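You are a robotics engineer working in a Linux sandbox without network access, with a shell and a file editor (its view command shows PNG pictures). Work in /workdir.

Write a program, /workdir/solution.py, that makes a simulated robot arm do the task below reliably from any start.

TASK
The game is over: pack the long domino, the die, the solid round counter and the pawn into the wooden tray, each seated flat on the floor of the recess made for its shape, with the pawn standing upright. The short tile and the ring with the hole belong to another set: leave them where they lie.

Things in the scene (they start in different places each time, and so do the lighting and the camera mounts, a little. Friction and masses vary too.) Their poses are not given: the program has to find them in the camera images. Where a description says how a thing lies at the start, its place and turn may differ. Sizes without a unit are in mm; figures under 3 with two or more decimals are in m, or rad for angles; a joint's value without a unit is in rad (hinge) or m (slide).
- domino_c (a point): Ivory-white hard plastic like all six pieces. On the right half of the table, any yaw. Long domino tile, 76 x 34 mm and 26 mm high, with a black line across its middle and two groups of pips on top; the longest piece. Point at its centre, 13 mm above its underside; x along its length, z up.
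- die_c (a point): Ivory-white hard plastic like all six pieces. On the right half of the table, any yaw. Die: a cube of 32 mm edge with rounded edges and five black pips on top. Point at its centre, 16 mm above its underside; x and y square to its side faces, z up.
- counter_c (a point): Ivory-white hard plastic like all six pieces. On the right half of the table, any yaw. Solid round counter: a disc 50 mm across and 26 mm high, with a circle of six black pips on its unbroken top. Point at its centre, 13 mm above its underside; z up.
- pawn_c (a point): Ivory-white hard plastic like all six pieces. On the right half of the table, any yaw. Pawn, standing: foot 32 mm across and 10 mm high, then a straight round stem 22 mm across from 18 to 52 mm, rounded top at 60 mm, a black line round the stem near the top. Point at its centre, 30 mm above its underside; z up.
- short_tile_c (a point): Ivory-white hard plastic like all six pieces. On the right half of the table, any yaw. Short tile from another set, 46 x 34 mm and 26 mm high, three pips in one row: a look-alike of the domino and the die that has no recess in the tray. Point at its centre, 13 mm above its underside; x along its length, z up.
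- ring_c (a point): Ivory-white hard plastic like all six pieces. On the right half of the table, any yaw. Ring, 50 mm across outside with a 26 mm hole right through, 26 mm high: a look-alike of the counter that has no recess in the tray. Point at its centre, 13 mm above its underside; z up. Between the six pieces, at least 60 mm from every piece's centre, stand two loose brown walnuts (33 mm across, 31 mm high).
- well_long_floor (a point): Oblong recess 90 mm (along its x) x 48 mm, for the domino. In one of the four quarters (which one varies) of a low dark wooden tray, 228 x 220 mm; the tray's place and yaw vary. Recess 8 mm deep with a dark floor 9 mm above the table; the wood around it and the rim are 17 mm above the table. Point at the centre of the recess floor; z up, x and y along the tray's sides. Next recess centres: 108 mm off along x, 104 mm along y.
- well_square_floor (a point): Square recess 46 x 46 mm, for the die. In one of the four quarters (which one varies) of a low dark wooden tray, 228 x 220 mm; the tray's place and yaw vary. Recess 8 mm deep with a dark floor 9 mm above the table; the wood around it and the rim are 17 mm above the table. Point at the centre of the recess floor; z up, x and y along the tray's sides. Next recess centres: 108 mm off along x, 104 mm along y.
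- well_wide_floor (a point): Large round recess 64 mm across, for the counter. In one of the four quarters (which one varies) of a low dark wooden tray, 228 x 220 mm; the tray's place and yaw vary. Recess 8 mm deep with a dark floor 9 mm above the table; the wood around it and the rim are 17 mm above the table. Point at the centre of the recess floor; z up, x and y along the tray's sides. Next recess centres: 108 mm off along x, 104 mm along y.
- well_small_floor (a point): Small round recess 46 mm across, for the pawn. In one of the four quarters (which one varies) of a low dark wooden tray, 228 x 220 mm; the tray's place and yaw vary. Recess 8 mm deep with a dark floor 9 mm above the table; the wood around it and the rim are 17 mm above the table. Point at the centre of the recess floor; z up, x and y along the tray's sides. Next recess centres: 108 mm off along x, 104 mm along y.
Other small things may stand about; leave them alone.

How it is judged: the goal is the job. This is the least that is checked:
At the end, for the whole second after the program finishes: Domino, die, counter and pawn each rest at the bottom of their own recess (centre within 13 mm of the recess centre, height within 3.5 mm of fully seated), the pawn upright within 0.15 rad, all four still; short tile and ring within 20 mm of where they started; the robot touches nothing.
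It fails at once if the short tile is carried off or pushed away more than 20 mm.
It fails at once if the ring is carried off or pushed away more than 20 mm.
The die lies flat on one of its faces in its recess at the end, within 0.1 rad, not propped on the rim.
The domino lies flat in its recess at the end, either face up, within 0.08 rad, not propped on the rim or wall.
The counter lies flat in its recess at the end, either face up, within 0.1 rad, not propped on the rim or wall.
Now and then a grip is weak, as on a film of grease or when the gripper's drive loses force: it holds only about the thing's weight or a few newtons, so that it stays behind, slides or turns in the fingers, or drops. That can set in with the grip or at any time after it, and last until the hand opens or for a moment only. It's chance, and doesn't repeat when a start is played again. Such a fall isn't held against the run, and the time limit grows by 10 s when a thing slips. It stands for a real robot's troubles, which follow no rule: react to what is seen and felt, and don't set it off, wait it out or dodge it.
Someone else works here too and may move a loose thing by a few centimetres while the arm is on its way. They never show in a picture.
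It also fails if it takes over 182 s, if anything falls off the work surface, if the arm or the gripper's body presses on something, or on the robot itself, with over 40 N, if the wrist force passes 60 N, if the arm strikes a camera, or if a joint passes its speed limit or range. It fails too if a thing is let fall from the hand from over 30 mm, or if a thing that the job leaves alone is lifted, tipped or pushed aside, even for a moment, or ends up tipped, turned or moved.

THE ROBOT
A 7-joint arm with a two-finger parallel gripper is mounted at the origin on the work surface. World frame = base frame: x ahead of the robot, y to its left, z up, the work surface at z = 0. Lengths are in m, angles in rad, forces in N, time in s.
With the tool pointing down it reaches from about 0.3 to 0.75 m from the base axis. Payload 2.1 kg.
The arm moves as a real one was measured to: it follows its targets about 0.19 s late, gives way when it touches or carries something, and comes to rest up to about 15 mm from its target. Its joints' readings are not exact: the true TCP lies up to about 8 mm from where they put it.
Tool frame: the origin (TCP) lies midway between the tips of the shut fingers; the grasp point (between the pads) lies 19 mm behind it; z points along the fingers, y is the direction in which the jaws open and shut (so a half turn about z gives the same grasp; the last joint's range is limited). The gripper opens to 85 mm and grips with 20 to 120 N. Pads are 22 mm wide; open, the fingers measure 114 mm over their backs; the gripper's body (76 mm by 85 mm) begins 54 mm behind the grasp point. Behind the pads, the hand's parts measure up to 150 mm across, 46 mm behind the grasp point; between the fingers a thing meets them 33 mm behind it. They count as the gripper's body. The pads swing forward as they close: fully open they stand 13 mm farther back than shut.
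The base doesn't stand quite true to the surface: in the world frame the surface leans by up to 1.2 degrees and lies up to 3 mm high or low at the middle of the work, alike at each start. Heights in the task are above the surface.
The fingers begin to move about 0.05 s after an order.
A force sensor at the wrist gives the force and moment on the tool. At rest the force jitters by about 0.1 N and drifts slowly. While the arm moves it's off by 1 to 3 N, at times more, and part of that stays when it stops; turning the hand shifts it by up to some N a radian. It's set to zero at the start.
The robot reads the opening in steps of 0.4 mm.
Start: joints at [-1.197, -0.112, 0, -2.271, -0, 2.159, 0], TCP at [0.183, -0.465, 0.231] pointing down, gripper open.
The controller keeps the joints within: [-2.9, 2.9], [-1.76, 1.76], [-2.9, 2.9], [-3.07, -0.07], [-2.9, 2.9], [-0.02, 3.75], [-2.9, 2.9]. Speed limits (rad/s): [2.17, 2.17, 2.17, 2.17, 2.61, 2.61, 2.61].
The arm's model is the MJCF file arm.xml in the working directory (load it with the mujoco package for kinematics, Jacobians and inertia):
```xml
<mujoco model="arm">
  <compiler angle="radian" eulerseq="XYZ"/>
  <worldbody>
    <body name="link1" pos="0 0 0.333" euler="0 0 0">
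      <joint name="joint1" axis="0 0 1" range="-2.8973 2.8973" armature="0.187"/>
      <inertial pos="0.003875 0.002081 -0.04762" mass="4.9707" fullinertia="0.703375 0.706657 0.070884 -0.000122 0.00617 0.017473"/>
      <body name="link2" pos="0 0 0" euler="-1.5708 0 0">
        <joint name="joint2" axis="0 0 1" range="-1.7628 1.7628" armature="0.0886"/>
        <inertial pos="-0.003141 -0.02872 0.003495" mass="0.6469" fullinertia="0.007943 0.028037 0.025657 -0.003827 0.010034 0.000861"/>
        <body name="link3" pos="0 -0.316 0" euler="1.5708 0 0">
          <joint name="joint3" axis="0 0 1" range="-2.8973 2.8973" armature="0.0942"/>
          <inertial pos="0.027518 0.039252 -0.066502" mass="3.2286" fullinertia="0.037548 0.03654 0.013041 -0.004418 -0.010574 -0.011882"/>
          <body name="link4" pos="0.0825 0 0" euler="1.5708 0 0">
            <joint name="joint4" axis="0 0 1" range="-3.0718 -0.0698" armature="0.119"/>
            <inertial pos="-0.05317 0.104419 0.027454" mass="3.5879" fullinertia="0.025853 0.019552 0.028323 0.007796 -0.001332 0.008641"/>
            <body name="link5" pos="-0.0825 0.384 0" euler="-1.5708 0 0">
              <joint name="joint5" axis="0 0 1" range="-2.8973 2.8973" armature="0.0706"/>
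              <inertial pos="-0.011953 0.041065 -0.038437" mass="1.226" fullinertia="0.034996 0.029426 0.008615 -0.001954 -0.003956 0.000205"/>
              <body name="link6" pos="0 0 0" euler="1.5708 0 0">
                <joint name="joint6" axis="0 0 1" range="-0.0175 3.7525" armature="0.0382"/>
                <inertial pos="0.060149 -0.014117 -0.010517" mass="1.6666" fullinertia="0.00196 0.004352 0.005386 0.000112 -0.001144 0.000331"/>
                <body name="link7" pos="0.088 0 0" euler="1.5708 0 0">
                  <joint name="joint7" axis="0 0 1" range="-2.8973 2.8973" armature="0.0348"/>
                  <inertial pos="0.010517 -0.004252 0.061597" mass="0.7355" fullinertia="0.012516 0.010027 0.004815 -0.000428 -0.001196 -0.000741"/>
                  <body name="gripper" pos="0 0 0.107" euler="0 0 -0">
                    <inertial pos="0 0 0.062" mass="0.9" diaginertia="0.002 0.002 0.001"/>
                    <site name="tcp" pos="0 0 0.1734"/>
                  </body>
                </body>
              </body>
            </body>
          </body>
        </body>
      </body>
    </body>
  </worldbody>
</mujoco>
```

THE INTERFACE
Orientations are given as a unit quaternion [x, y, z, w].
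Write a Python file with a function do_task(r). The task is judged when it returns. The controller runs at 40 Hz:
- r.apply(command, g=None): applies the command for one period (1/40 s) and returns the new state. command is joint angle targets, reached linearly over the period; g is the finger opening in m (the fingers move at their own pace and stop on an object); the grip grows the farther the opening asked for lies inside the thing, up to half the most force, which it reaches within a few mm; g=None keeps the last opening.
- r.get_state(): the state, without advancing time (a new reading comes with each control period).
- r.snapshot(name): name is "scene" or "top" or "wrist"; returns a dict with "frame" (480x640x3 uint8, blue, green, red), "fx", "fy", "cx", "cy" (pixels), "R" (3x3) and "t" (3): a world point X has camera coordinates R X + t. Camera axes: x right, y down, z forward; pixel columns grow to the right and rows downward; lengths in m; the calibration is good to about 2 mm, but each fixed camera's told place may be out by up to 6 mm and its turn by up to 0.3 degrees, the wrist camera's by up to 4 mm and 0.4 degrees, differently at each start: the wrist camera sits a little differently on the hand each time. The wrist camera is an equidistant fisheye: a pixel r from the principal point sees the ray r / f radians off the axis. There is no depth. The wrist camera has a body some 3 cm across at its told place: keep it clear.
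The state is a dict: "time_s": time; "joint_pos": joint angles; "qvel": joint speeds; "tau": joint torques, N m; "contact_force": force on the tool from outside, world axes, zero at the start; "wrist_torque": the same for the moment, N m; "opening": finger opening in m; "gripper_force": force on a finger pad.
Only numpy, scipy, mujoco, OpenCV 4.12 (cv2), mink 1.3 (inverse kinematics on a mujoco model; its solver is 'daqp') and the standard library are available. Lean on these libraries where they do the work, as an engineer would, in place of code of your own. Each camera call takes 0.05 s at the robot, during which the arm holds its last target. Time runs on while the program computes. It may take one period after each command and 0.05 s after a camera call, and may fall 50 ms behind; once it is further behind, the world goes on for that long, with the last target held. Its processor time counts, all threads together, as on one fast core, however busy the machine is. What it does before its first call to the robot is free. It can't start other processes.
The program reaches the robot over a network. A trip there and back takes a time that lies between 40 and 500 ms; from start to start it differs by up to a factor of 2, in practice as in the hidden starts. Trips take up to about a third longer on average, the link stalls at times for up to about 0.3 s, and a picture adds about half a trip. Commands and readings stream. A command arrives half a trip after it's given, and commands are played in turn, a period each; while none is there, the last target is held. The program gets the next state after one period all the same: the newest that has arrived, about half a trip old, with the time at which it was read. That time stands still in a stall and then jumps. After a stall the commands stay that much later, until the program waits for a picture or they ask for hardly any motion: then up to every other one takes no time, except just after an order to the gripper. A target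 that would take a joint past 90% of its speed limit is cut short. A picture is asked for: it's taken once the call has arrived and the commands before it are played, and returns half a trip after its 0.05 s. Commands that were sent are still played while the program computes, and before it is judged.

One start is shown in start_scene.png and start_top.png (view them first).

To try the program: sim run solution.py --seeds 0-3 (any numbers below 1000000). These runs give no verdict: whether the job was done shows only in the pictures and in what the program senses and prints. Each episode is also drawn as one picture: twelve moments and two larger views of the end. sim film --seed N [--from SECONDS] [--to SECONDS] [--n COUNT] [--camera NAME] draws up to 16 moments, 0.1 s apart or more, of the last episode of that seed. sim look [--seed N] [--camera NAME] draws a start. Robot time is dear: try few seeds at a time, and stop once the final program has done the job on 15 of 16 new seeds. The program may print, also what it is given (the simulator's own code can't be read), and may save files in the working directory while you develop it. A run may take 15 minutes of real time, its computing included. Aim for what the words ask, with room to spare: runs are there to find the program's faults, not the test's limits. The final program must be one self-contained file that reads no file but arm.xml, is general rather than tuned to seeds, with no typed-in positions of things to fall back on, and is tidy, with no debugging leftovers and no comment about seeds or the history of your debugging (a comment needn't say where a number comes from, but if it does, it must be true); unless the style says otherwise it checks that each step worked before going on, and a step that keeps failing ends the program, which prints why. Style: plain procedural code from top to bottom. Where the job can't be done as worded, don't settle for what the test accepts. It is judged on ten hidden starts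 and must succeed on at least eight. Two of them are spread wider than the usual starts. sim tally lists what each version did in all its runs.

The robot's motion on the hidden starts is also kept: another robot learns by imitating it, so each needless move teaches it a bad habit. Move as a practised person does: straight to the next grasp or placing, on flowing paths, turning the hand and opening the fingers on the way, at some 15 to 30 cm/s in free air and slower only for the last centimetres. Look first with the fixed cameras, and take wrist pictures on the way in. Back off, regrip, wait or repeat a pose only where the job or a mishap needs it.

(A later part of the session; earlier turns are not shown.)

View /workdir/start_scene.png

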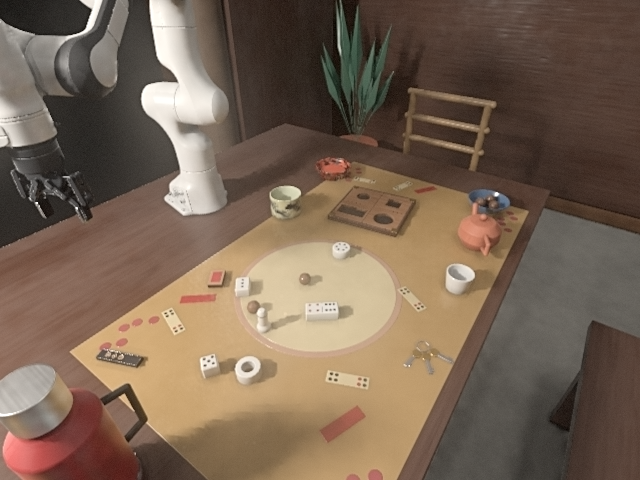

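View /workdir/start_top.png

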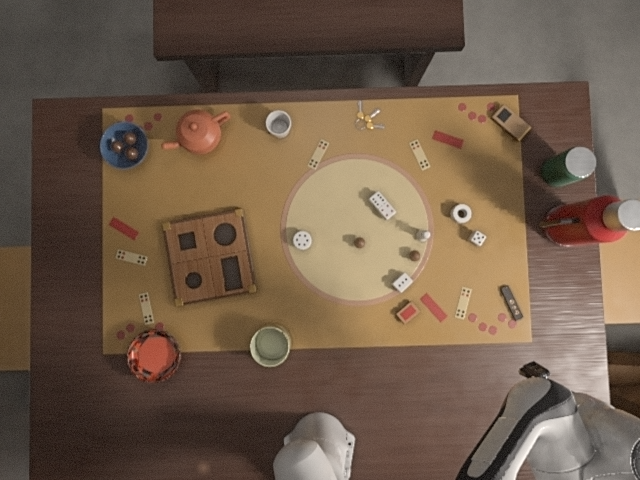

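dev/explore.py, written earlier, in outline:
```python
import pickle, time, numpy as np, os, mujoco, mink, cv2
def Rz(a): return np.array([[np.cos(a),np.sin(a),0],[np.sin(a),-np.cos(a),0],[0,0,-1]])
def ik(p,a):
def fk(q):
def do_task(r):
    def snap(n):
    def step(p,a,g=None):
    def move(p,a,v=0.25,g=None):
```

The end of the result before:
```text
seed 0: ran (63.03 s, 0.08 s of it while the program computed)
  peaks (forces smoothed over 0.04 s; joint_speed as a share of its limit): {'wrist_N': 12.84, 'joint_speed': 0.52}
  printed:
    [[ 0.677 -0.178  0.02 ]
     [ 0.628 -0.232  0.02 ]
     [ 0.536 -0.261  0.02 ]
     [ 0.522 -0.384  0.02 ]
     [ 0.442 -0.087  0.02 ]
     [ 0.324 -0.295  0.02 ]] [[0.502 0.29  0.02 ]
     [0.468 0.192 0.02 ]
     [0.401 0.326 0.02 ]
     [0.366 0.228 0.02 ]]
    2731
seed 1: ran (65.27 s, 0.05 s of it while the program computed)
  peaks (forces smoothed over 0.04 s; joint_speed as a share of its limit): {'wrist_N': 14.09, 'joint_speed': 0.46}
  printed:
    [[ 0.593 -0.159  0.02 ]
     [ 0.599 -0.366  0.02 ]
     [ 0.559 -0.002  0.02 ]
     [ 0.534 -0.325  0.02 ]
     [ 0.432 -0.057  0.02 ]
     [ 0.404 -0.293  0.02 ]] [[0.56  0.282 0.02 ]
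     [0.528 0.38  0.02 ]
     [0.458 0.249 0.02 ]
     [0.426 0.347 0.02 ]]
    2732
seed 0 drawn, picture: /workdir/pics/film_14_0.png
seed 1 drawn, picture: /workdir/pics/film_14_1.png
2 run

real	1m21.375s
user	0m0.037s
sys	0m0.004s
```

```bash
cd /workdir; python -c "import matplotlib; print(matplotlib.__version__)"; cat > dev/v.py <<'E'
import pickle,cv2,numpy as np
log,pics=pickle.load(open('data/ex_2731.pkl','rb'))
W=[p[2]['frame'] for p in pics if p[0]=='wrist']
print(len(W))
cv2.imwrite('pics/a.png',np.vstack([np.hstack([W[i] for i in r]) for r in ((0,1,3),(5,7,9),(11,12,13),(17,20,21))]))
E
python dev/v.py
```

View /workdir/pics/a.png

```text
22
Traceback (most recent call last):
  File "<string>", line 1, in <module>
    import matplotlib; print(matplotlib.__version__)
    ^^^^^^^^^^^^^^^^^
ModuleNotFoundError: No module named 'matplotlib'
```

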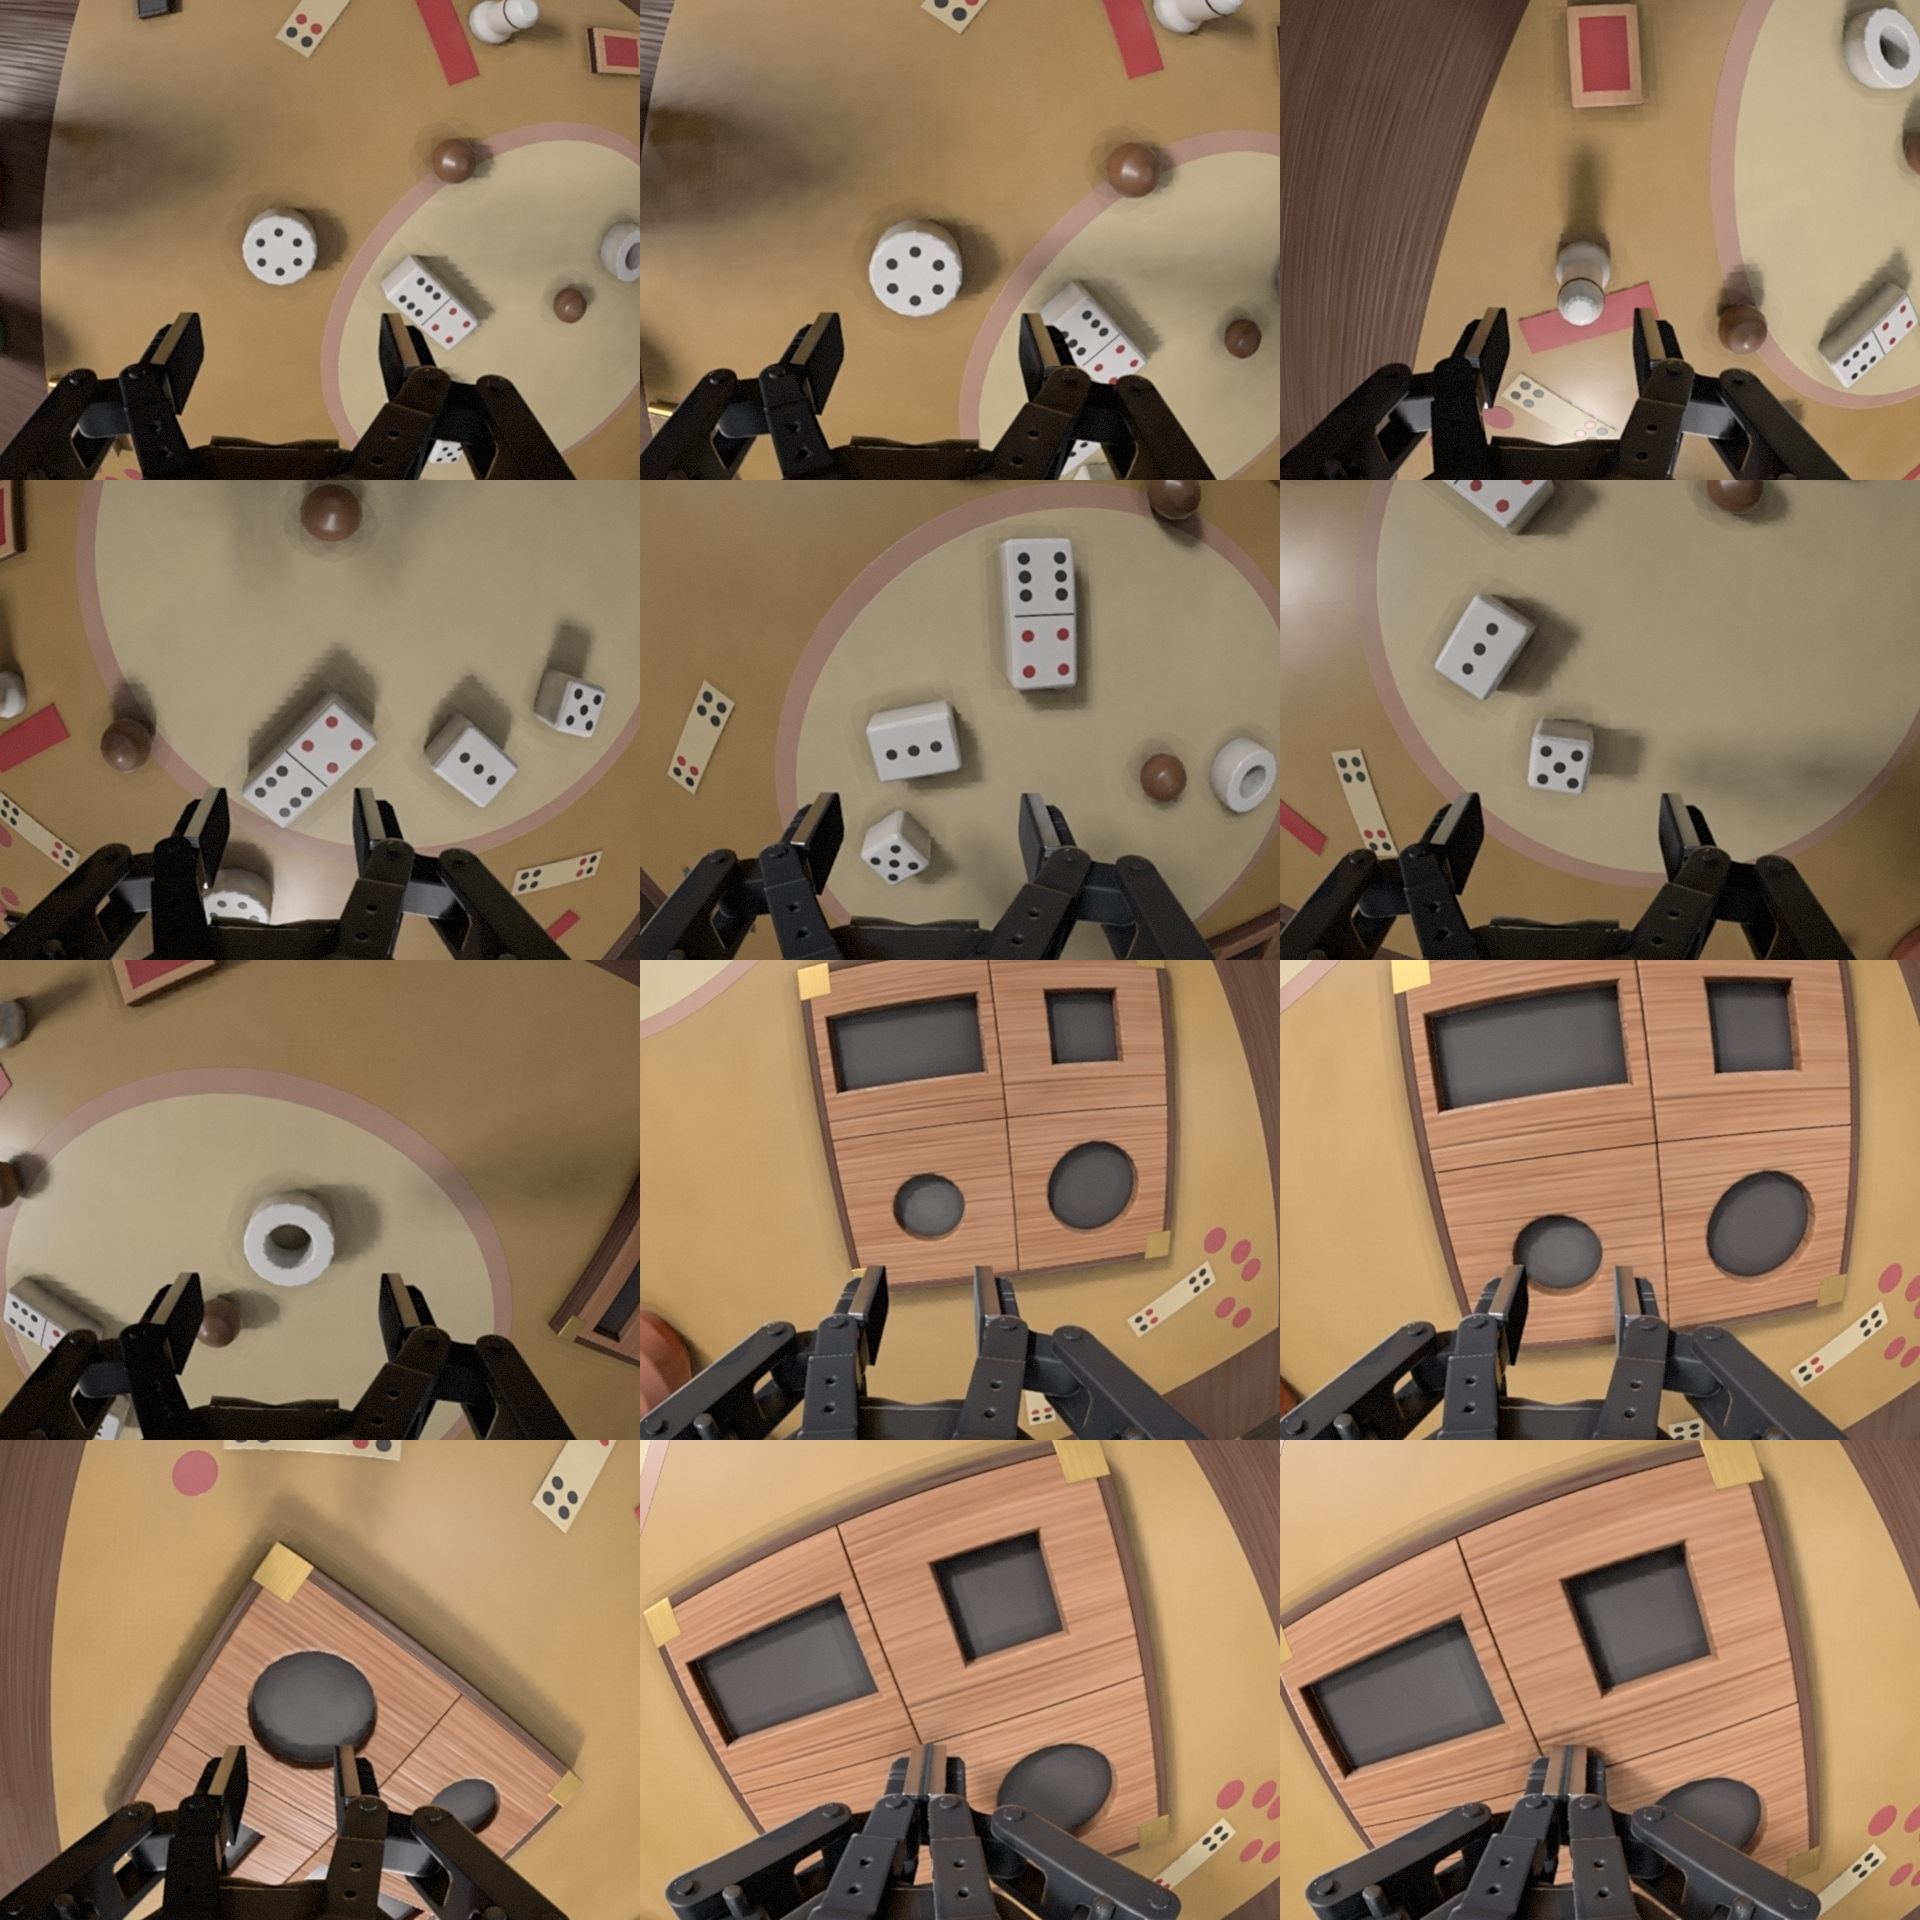

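```bash
cd /workdir; cat > dev/plot.py <<'E'
import cv2,numpy as np
def plot(panels,name='pics/a.png',W=1800,H=220):
    ims=[]
    for title,Y in panels:
        Y=np.asarray(Y,float);Y=Y.reshape(len(Y),-1);im=np.full((H,W,3),255,np.uint8);lo,hi=np.nanmin(Y),np.nanmax(Y)+1e-9
        f=lambda y:(H-8-(y-lo)/(hi-lo)*(H-16))
        cv2.line(im,(0,int(f(0))),(W,int(f(0))),(180,180,180))
        for j in range(Y.shape[1]):
            cv2.polylines(im,[np.c_[np.linspace(0,W,len(Y)),f(Y[:,j])].astype(np.int32)],False,[(0,0,255),(0,160,0),(255,0,0),(0,0,0),(0,180,200),(200,0,200),(200,200,0)][j],1,cv2.LINE_AA)
        cv2.putText(im,f'{title} [{lo:.4g},{hi:.4g}]',(5,15),0,.55,(0,0,0));im[-1]=0;ims.append(im)
    cv2.imwrite(name,np.vstack(ims))
E
cat > dev/dyn.py <<'E'
import pickle,sys,numpy as np
sys.path.insert(0,'dev')
from plot import plot
from explore import fk
np.set_printoptions(precision=4,suppress=True,linewidth=160)
log,pics=pickle.load(open('data/ex_2731.pkl','rb'))
Q=np.array([l[0] for l in log]);P=np.array([l[1] for l in log]);q=np.array([l[2]['joint_pos'] for l in log]);t=np.array([l[2]['time_s'] for l in log]);F=np.array([l[2]['contact_force'] for l in log]);tau=np.array([l[2]['tau'] for l in log])
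p=np.array([fk(x) for x in q])
plot([('cmd',P[:,:3]),('err',np.clip(p-P[:,:3],-.02,.02)),('qerr',np.clip(q-Q,-.04,.04)),('F',F),('dt',t-np.arange(len(t))/40),('open',[[l[2]['opening'],l[3] or 0] for l in log]),('z',np.c_[P[-300:,2],p[-300:,2]]),('F',F[-300:])])
for n,k,pp,s in pics:
    if k: print(k,(p[k-1]-P[k-1,:3])*1000,(fk(s['joint_pos'])-P[k-1,:3])*1000,(s['joint_pos']-Q[k-1])*1000)
E
python dev/dyn.py
```

View /workdir/pics/a.png

```text
92 [-38.1767   0.7742   8.5047] [-3.5771  4.283  -2.7019] [  1.871  -15.4446   0.1906 -33.3437   0.0103  23.5393  23.139 ]
183 [-3.3833  4.1826 -1.6185] [-3.3673  4.1707 -1.6117] [  1.9179  -0.6162   0.1922  -1.413    0.0063 -16.536   15.4841]
276 [ 28.935  -11.4816  -7.6819] [ 2.9103  1.5195 -3.6213] [  8.7842  26.2689  -1.8739  24.9304   0.0102 -23.7345 -26.1535]
367 [-1.6427  5.205  -0.0826] [-1.627   5.1914 -0.077 ] [  8.1712  -3.3843  -1.8759   0.7188   0.0147 -21.1258  -8.0787]
438 [-51.4311  -3.7261  -2.0466] [-5.6825  1.9079 -1.6944] [  0.6534 -21.3876  -1.8761 -40.2676   0.0062  32.5387 -14.9303]
529 [-4.8825  2.0917 -1.6526] [-4.8665  2.0857 -1.6468] [  1.5927   0.0276  -1.8742  -0.1115   0.0096 -18.5779 -11.9846]
661 [-10.4888  -1.2816  -3.0484] [-3.8142  0.3648 -2.1253] [  0.4431 -16.0428  -1.8741 -34.4129   0.0087  29.3675  25.4661]
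752 [-6.0243  1.2606 -2.0872] [-6.0093  1.2536 -2.0843] [  0.5904  -1.9118  -1.8753  -4.8086   0.0065 -15.202   13.5768]
807 [-33.2862 -32.5151 -14.1127] [-5.4683  0.5152 -1.5331] [  0.5799 -24.9047  -1.8749 -48.0875   0.0063  34.7962 -55.4576]
898 [-5.4266  1.9437 -2.1486] [-5.4108  1.9395 -2.1436] [  2.6131  -1.7396  -1.8747  -4.8907   0.0068 -14.0823 -11.3772]
978 [ 76.6673 -29.8331 -12.1576] [-0.189  -2.3544 -2.9407] [ -3.4075  20.8355  -1.8746  21.1572   0.0094 -23.4839 -16.6666]
1069 [-4.657  -1.4924 -0.3063] [-4.5329 -1.5171 -0.2693] [ -3.406   -1.7167  -1.8754   1.8824   0.0138 -20.034  -15.0772]
1210 [-1.8445 -1.809  -2.1216] [-1.8221 -1.7983 -2.0562] [ -0.161  -10.1455  -0.907  -25.0465   0.0098  27.9501  13.7067]
1276 [-5.4211 -3.8962 -1.3008] [-5.4125 -3.8901 -1.298 ] [ -0.1596  -4.7872  -0.9075  -7.4485   0.0113 -14.0139  13.6561]
1334 [ 4.5063 -0.8415 -3.5513] [ 4.3103 -0.9214 -3.7108] [  0.2578  14.0631  -4.9725   5.6393   0.0118  13.2737 -14.8406]
1400 [-3.0557 -4.0499 -0.6702] [-3.0473 -4.0473 -0.6682] [  0.2564  -1.0299  -4.9719   1.2095   0.0126 -18.9032 -14.739 ]
1533 [ 2.317  -2.7384 -7.9496] [ 2.314  -2.7399 -7.9513] [ -1.7559  13.3666  -4.9724  -8.5447   0.0103  26.5426 -16.1062]
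1599 [-1.7214 -6.1433 -0.6745] [-1.6965 -6.1245 -0.6662] [ -1.7556  -0.9754  -4.9725   2.493    0.0111 -24.2928 -15.862 ]
1738 [ 3.1689  4.9103 -5.4098] [ 3.1672  4.9094 -5.4099] [10.4275 24.3869 -4.9721  8.5055  0.0127 21.3152 17.6221]
1804 [-5.2149 -0.5667 -0.2234] [-5.1663 -0.5375 -0.2066] [ 10.427   -3.7471  -4.9705  -0.5016   0.0157 -19.1822  17.5802]
1863 [-2.1011  0.2438 -2.5769] [-2.1002  0.243  -2.5767] [  8.0691  -1.1222  -4.9736 -15.2966   0.0147  24.3091  16.2325]
1863 [-2.1011  0.2438 -2.5769] [-2.1015  0.2424 -2.5775] [  8.0689  -1.1222  -4.9729 -15.2986   0.0127  24.3083  16.2335]
1863 [-2.1011  0.2438 -2.5769] [-2.1029  0.2429 -2.5785] [  8.0681  -1.121   -4.9705 -15.3001   0.0156  24.3093  16.2329]
2065 [-7.0405 -2.8064 17.6583] [-7.0394 -2.8041 17.6604] [  8.0693 -55.7395  -4.9701 -17.9593   0.0167 -52.4158  16.229 ]
```

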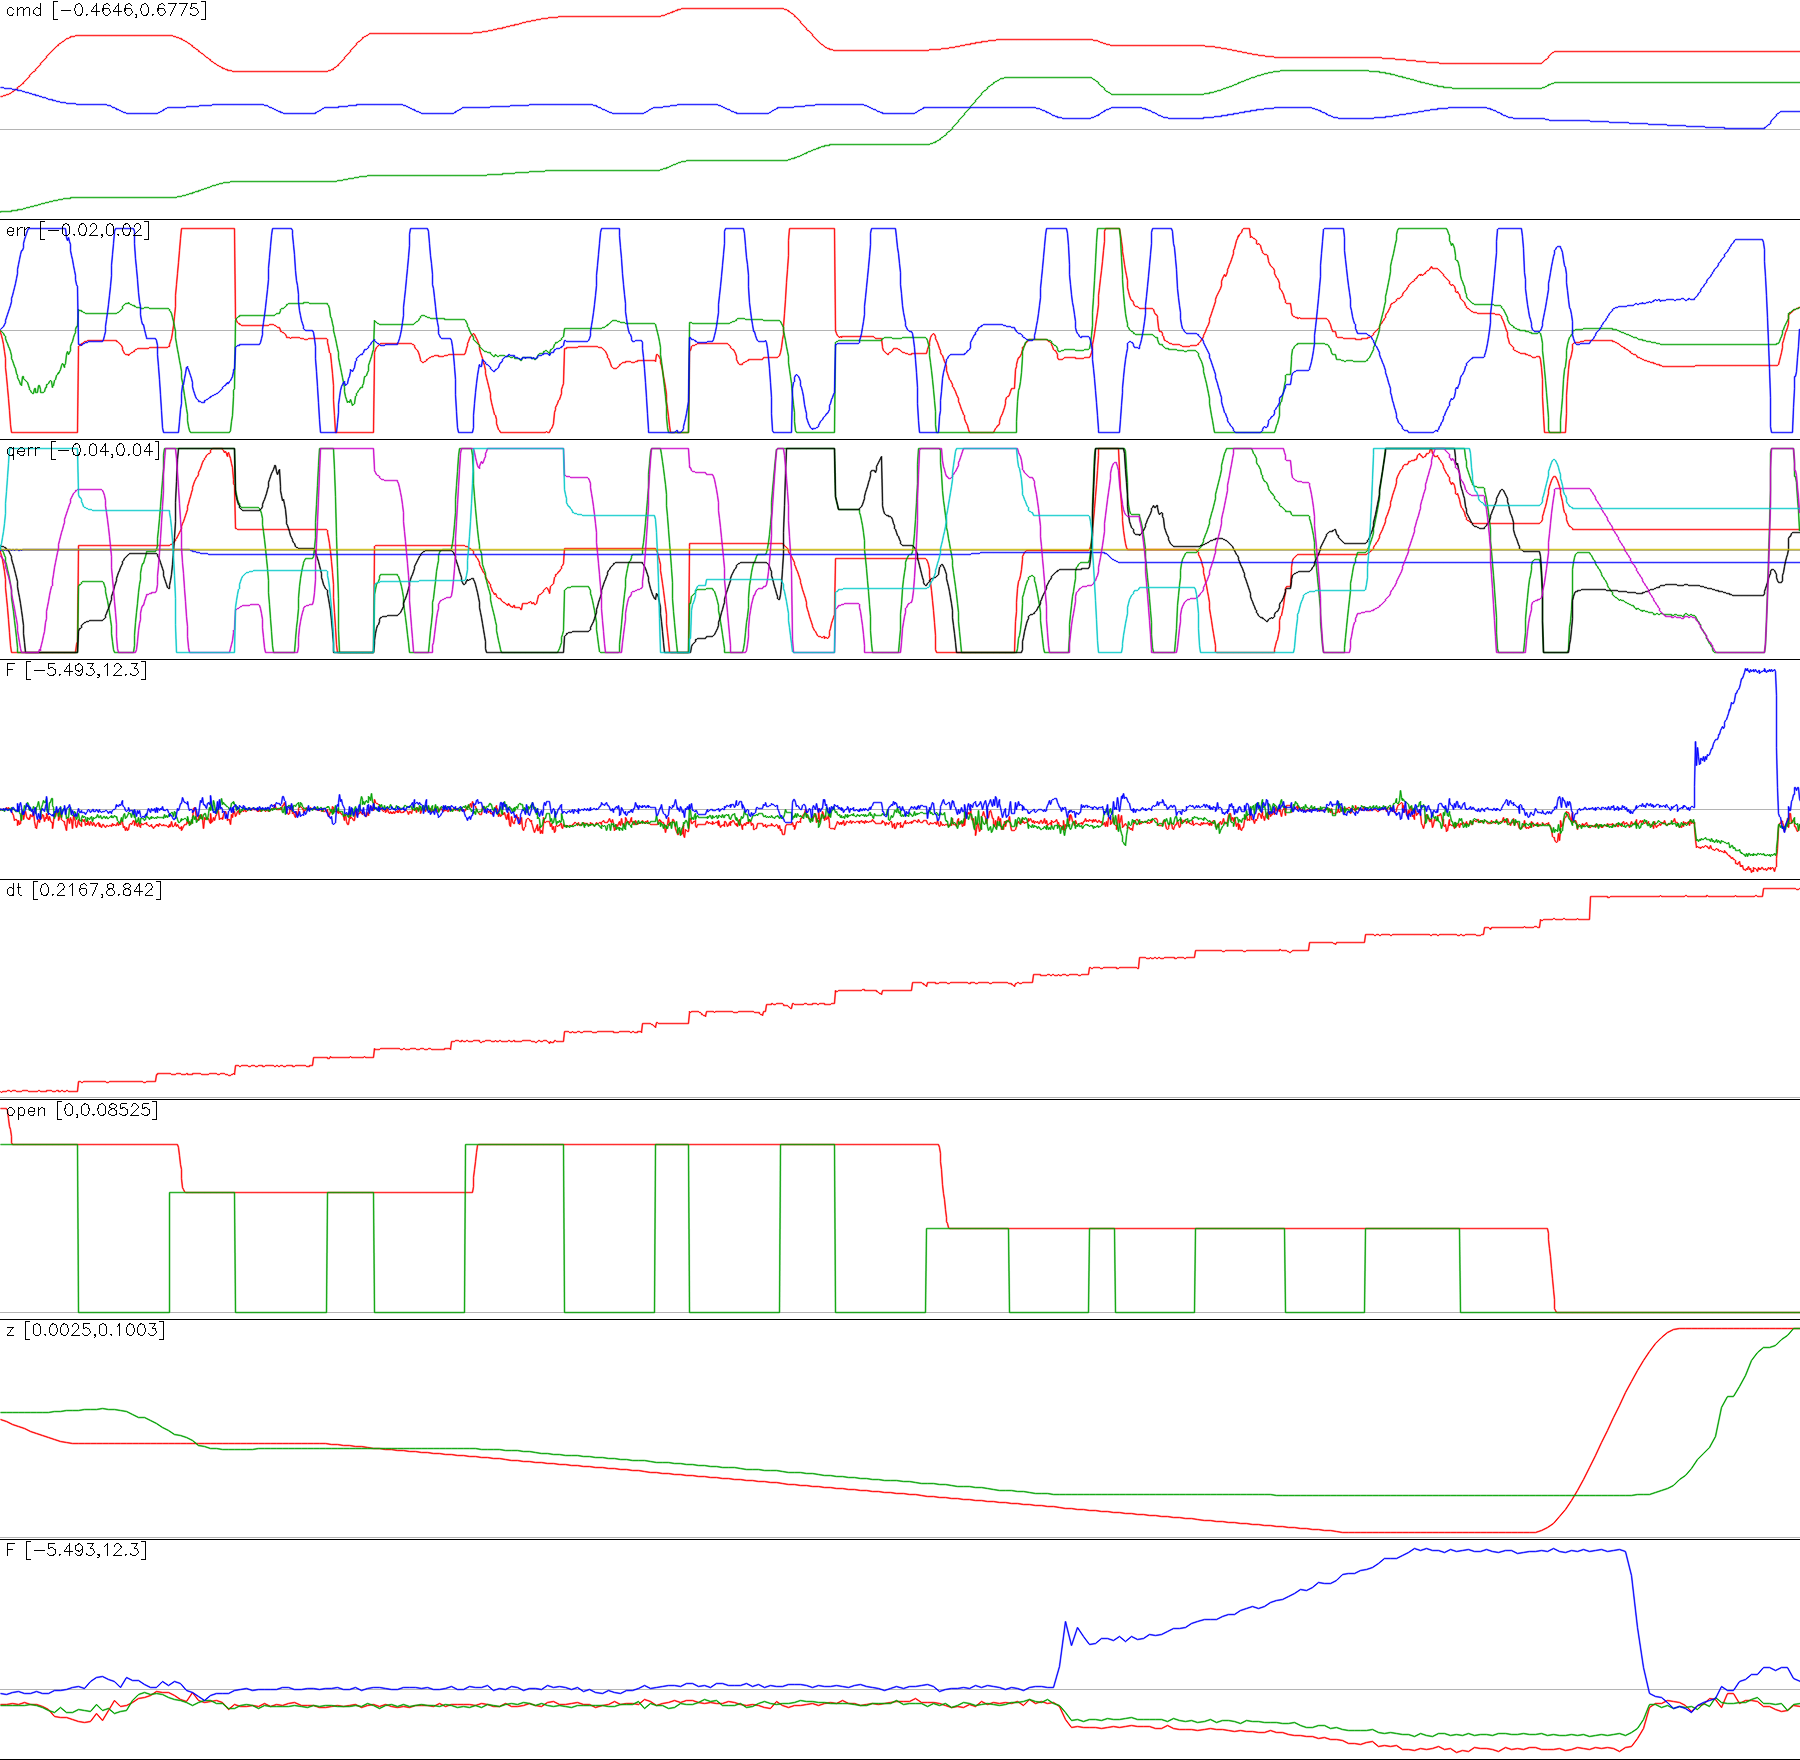

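```bash
cd /workdir; cat > dev/ident.py <<'E'
import pickle,sys,numpy as np,mujoco
sys.path.insert(0,'dev')
from plot import plot
from explore import m,dd
np.set_printoptions(precision=3,suppress=True,linewidth=160)
for fn in ('2731','2732'):
  log,pics=pickle.load(open(f'data/ex_{fn}.pkl','rb'))
  Q=np.array([l[0] for l in log]);q=np.array([l[2]['joint_pos'] for l in log]);v=np.array([l[2]['qvel'] for l in log]);t=np.array([l[2]['time_s'] for l in log]);tau=np.array([l[2]['tau'] for l in log])
  G=[];J=[]
  for x in q:
    dd.qpos[:]=x;dd.qvel[:]=0;mujoco.mj_forward(m,dd);G.append(dd.qfrc_bias.copy());j=np.zeros((6,7));mujoco.mj_jacSite(m,dd,j[:3],j[3:],0);J.append(j)
  G=np.array(G);J=np.array(J);T=tau-G
  rest=[k for k in range(22,len(q)-250) if np.abs(Q[k]-Q[k-20]).max()<1e-4]
  A=[];b=[]
  for k in rest:
    e=Q[k]-q[k];A.append(np.c_[np.diag(e),J[k,:3].T@J[k,:3]@e,J[k,3:].T@J[k,3:]@e,np.eye(7)]);b.append(T[k])
  A=np.vstack(A);b=np.hstack(b);x=np.linalg.lstsq(A,b,rcond=None)[0];print(len(rest),x,np.std((A@x-b).reshape(-1,7),0))
  Kq=np.array([40,30,50,25,35,25,10.]);Kx=np.array([750,750,750,15,15,15.])
  S=np.array([(np.diag(Kq)+J[k].T@(Kx[:,None]*J[k]))@(Q[k]-q[k]) for k in rest])
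  print(S[::12]); print(T[rest][::12])
  if fn=='2731':plot([(f'j{j+1} T, v',np.c_[T[:1100,j],v[:1100,j]*3]) for j in range(7)])
E
python dev/ident.py
```

View /workdir/pics/a.png

```text
197 [ 77.248  40.365  -2.015  31.889 997.13   25.097  18.076 185.851   4.365   0.232  -0.076   0.284   0.273   0.011   0.004   0.028] [0.151 0.203 0.177 0.191 0.088 0.059 0.047]
[[-0.536 -1.141 -0.511  2.546 -0.296  0.197 -0.358]
 [-0.535 -2.012 -0.533  2.738 -0.288  1.909 -0.356]
 [-1.46  -1.964 -0.979  1.293 -0.096  1.32   0.299]
 [-0.142 -1.226  0.029  2.422  0.153 -0.051  0.302]
 [-0.123 -2.002  0.057  2.836  0.161  1.986  0.297]
 [ 0.644 -0.997  0.751  2.471 -0.008 -0.027 -0.357]
 [-0.597 -1.09  -0.355  2.485  0.062 -0.12   0.36 ]
 [-0.547 -2.483 -0.308  3.158  0.061  2.075  0.301]
 [ 0.78  -1.804  0.704  1.045  0.323  1.191  0.299]
 [ 0.677 -0.661  0.715  2.434 -0.143 -0.078 -0.493]
 [ 0.512 -2.037  0.569  3.512 -0.119  2.106 -0.357]
 [ 0.78  -1.063  1.073 -0.703  0.337 -0.99   0.322]
 [ 1.265 -3.388  1.506  2.481  0.454 -0.215  0.4  ]
 [ 1.343 -1.629  1.662  2.67   0.35   2.103  0.297]
 [-1.022 -1.57  -0.316 -0.861 -0.338 -1.353 -0.387]
 [-0.615 -0.469 -0.099  1.621 -0.218 -0.208 -0.358]
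 [-0.612 -1.179 -0.097  1.682 -0.216 -0.207 -0.357]]
[[ 0.192  0.005  0.218  1.537 -0.135 -0.458 -0.342]
 [ 0.18  -0.557  0.223  0.87  -0.154  0.777 -0.317]
 [-0.797 -1.124 -0.348  0.085  0.141  0.829  0.315]
 [ 0.11  -0.047  0.265  1.603  0.126 -0.57   0.313]
 [ 0.121 -0.546  0.271  0.871  0.138  0.835  0.323]
 [ 0.738  0.149  0.781  1.62  -0.1   -0.593 -0.326]
 [-0.154  0.024  0.088  1.654  0.101 -0.652  0.319]
 [-0.171 -0.923  0.087  1.22   0.125  0.826  0.326]
 [ 0.549 -0.971  0.513  0.061  0.114  0.771  0.329]
 [ 0.09   0.001  0.229  1.257 -0.137 -0.682 -0.32 ]
 [ 0.288 -0.322  0.389  1.325 -0.174  0.779 -0.337]
 [ 0.315 -0.811  0.6    0.221  0.116 -0.39   0.331]
 [ 0.555 -1.695  0.772  1.616  0.113 -0.449  0.316]
 [ 0.528 -0.211  0.771  0.712  0.095  0.961  0.323]
 [-0.702 -1.223 -0.047  0.059 -0.137 -0.632 -0.324]
 [-0.479 -1.189  0.116  1.163 -0.133 -0.457 -0.323]
 [-0.482 -0.256  0.113  1.276 -0.155 -0.542 -0.335]]
201 [  32.955   32.361  106.238   35.187 -227.826   19.319    2.267  125.471   15.003    0.146   -0.164    0.073    0.264   -0.022    0.005    0.005] [0.426 0.336 0.297 0.299 0.093 0.036 0.134]
[[-0.436 -1.052 -0.412  2.407 -0.269 -0.122 -0.357]
 [-0.433 -2.473 -0.425  3.144 -0.266  2.088 -0.356]
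 [ 0.111 -3.247  0.09   1.192  0.172  1.108  0.298]
 [-0.98  -1.833 -0.57   1.32  -0.255  1.383 -0.165]
 [-0.949 -1.449 -0.573  2.473 -0.195  1.894 -0.165]
 [ 0.522 -0.898  0.73   2.306 -0.049 -0.089 -0.357]
 [ 0.321 -1.64   0.403  1.05   0.243  1.219  0.303]
 [ 0.335 -1.11   0.441  2.164  0.215  1.725  0.297]
 [ 0.306 -1.27   0.497  2.046  0.245 -0.306  0.302]
 [ 0.001 -0.812  0.05   2.471 -0.275 -0.081 -0.538]
 [-0.105 -2.236 -0.062  3.761 -0.202  2.252 -0.356]
 [-0.441 -2.328 -0.342  1.374  0.126 -0.816  0.4  ]
 [-1.003 -2.937 -0.677  1.26   0.126  1.323  0.503]
 [-0.834 -1.797 -0.526  2.887  0.095  2.166  0.296]
 [ 1.394 -3.13   1.521  1.891  0.026 -0.646 -0.405]
 [-0.693  0.418 -0.28   4.208 -0.284  1.932 -0.429]
 [ 1.824 -1.704  2.136  3.174  0.085  1.247 -0.305]]
[[ 0.285  0.063  0.264  1.591 -0.12  -0.627 -0.33 ]
 [ 0.256 -0.771  0.261  1.106 -0.14   0.834 -0.323]
 [ 0.364 -1.981  0.287  0.144  0.099  0.84   0.316]
 [-0.345 -0.957  0.049  0.121 -0.077  0.854 -0.126]
 [-0.332 -0.228  0.068  0.613 -0.066  0.816 -0.139]
 [ 0.585  0.195  0.776  1.566 -0.13  -0.615 -0.33 ]
 [ 0.239 -0.82   0.342  0.058  0.122  0.784  0.334]
 [ 0.265 -0.049  0.364  0.63   0.119  0.822  0.322]
 [ 0.198 -0.14   0.39   1.49   0.138 -0.645  0.336]
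 [-0.151 -0.025 -0.001  1.393 -0.129 -0.658 -0.303]
 [-0.049 -0.388  0.104  1.429 -0.146  0.815 -0.33 ]
 [-0.382 -1.148 -0.166  1.223  0.128 -0.662  0.318]
 [-0.655 -1.5   -0.296  0.269  0.113  0.98   0.306]
 [-0.725 -0.758 -0.327  1.038  0.15   1.018  0.317]
 [ 0.718 -1.613  0.832  1.459 -0.172 -0.647 -0.32 ]
 [ 2.913 -0.502  2.482  0.726 -0.259  0.139 -0.285]
 [ 0.624 -0.101  0.935  1.384 -0.135  0.164 -0.247]]
```

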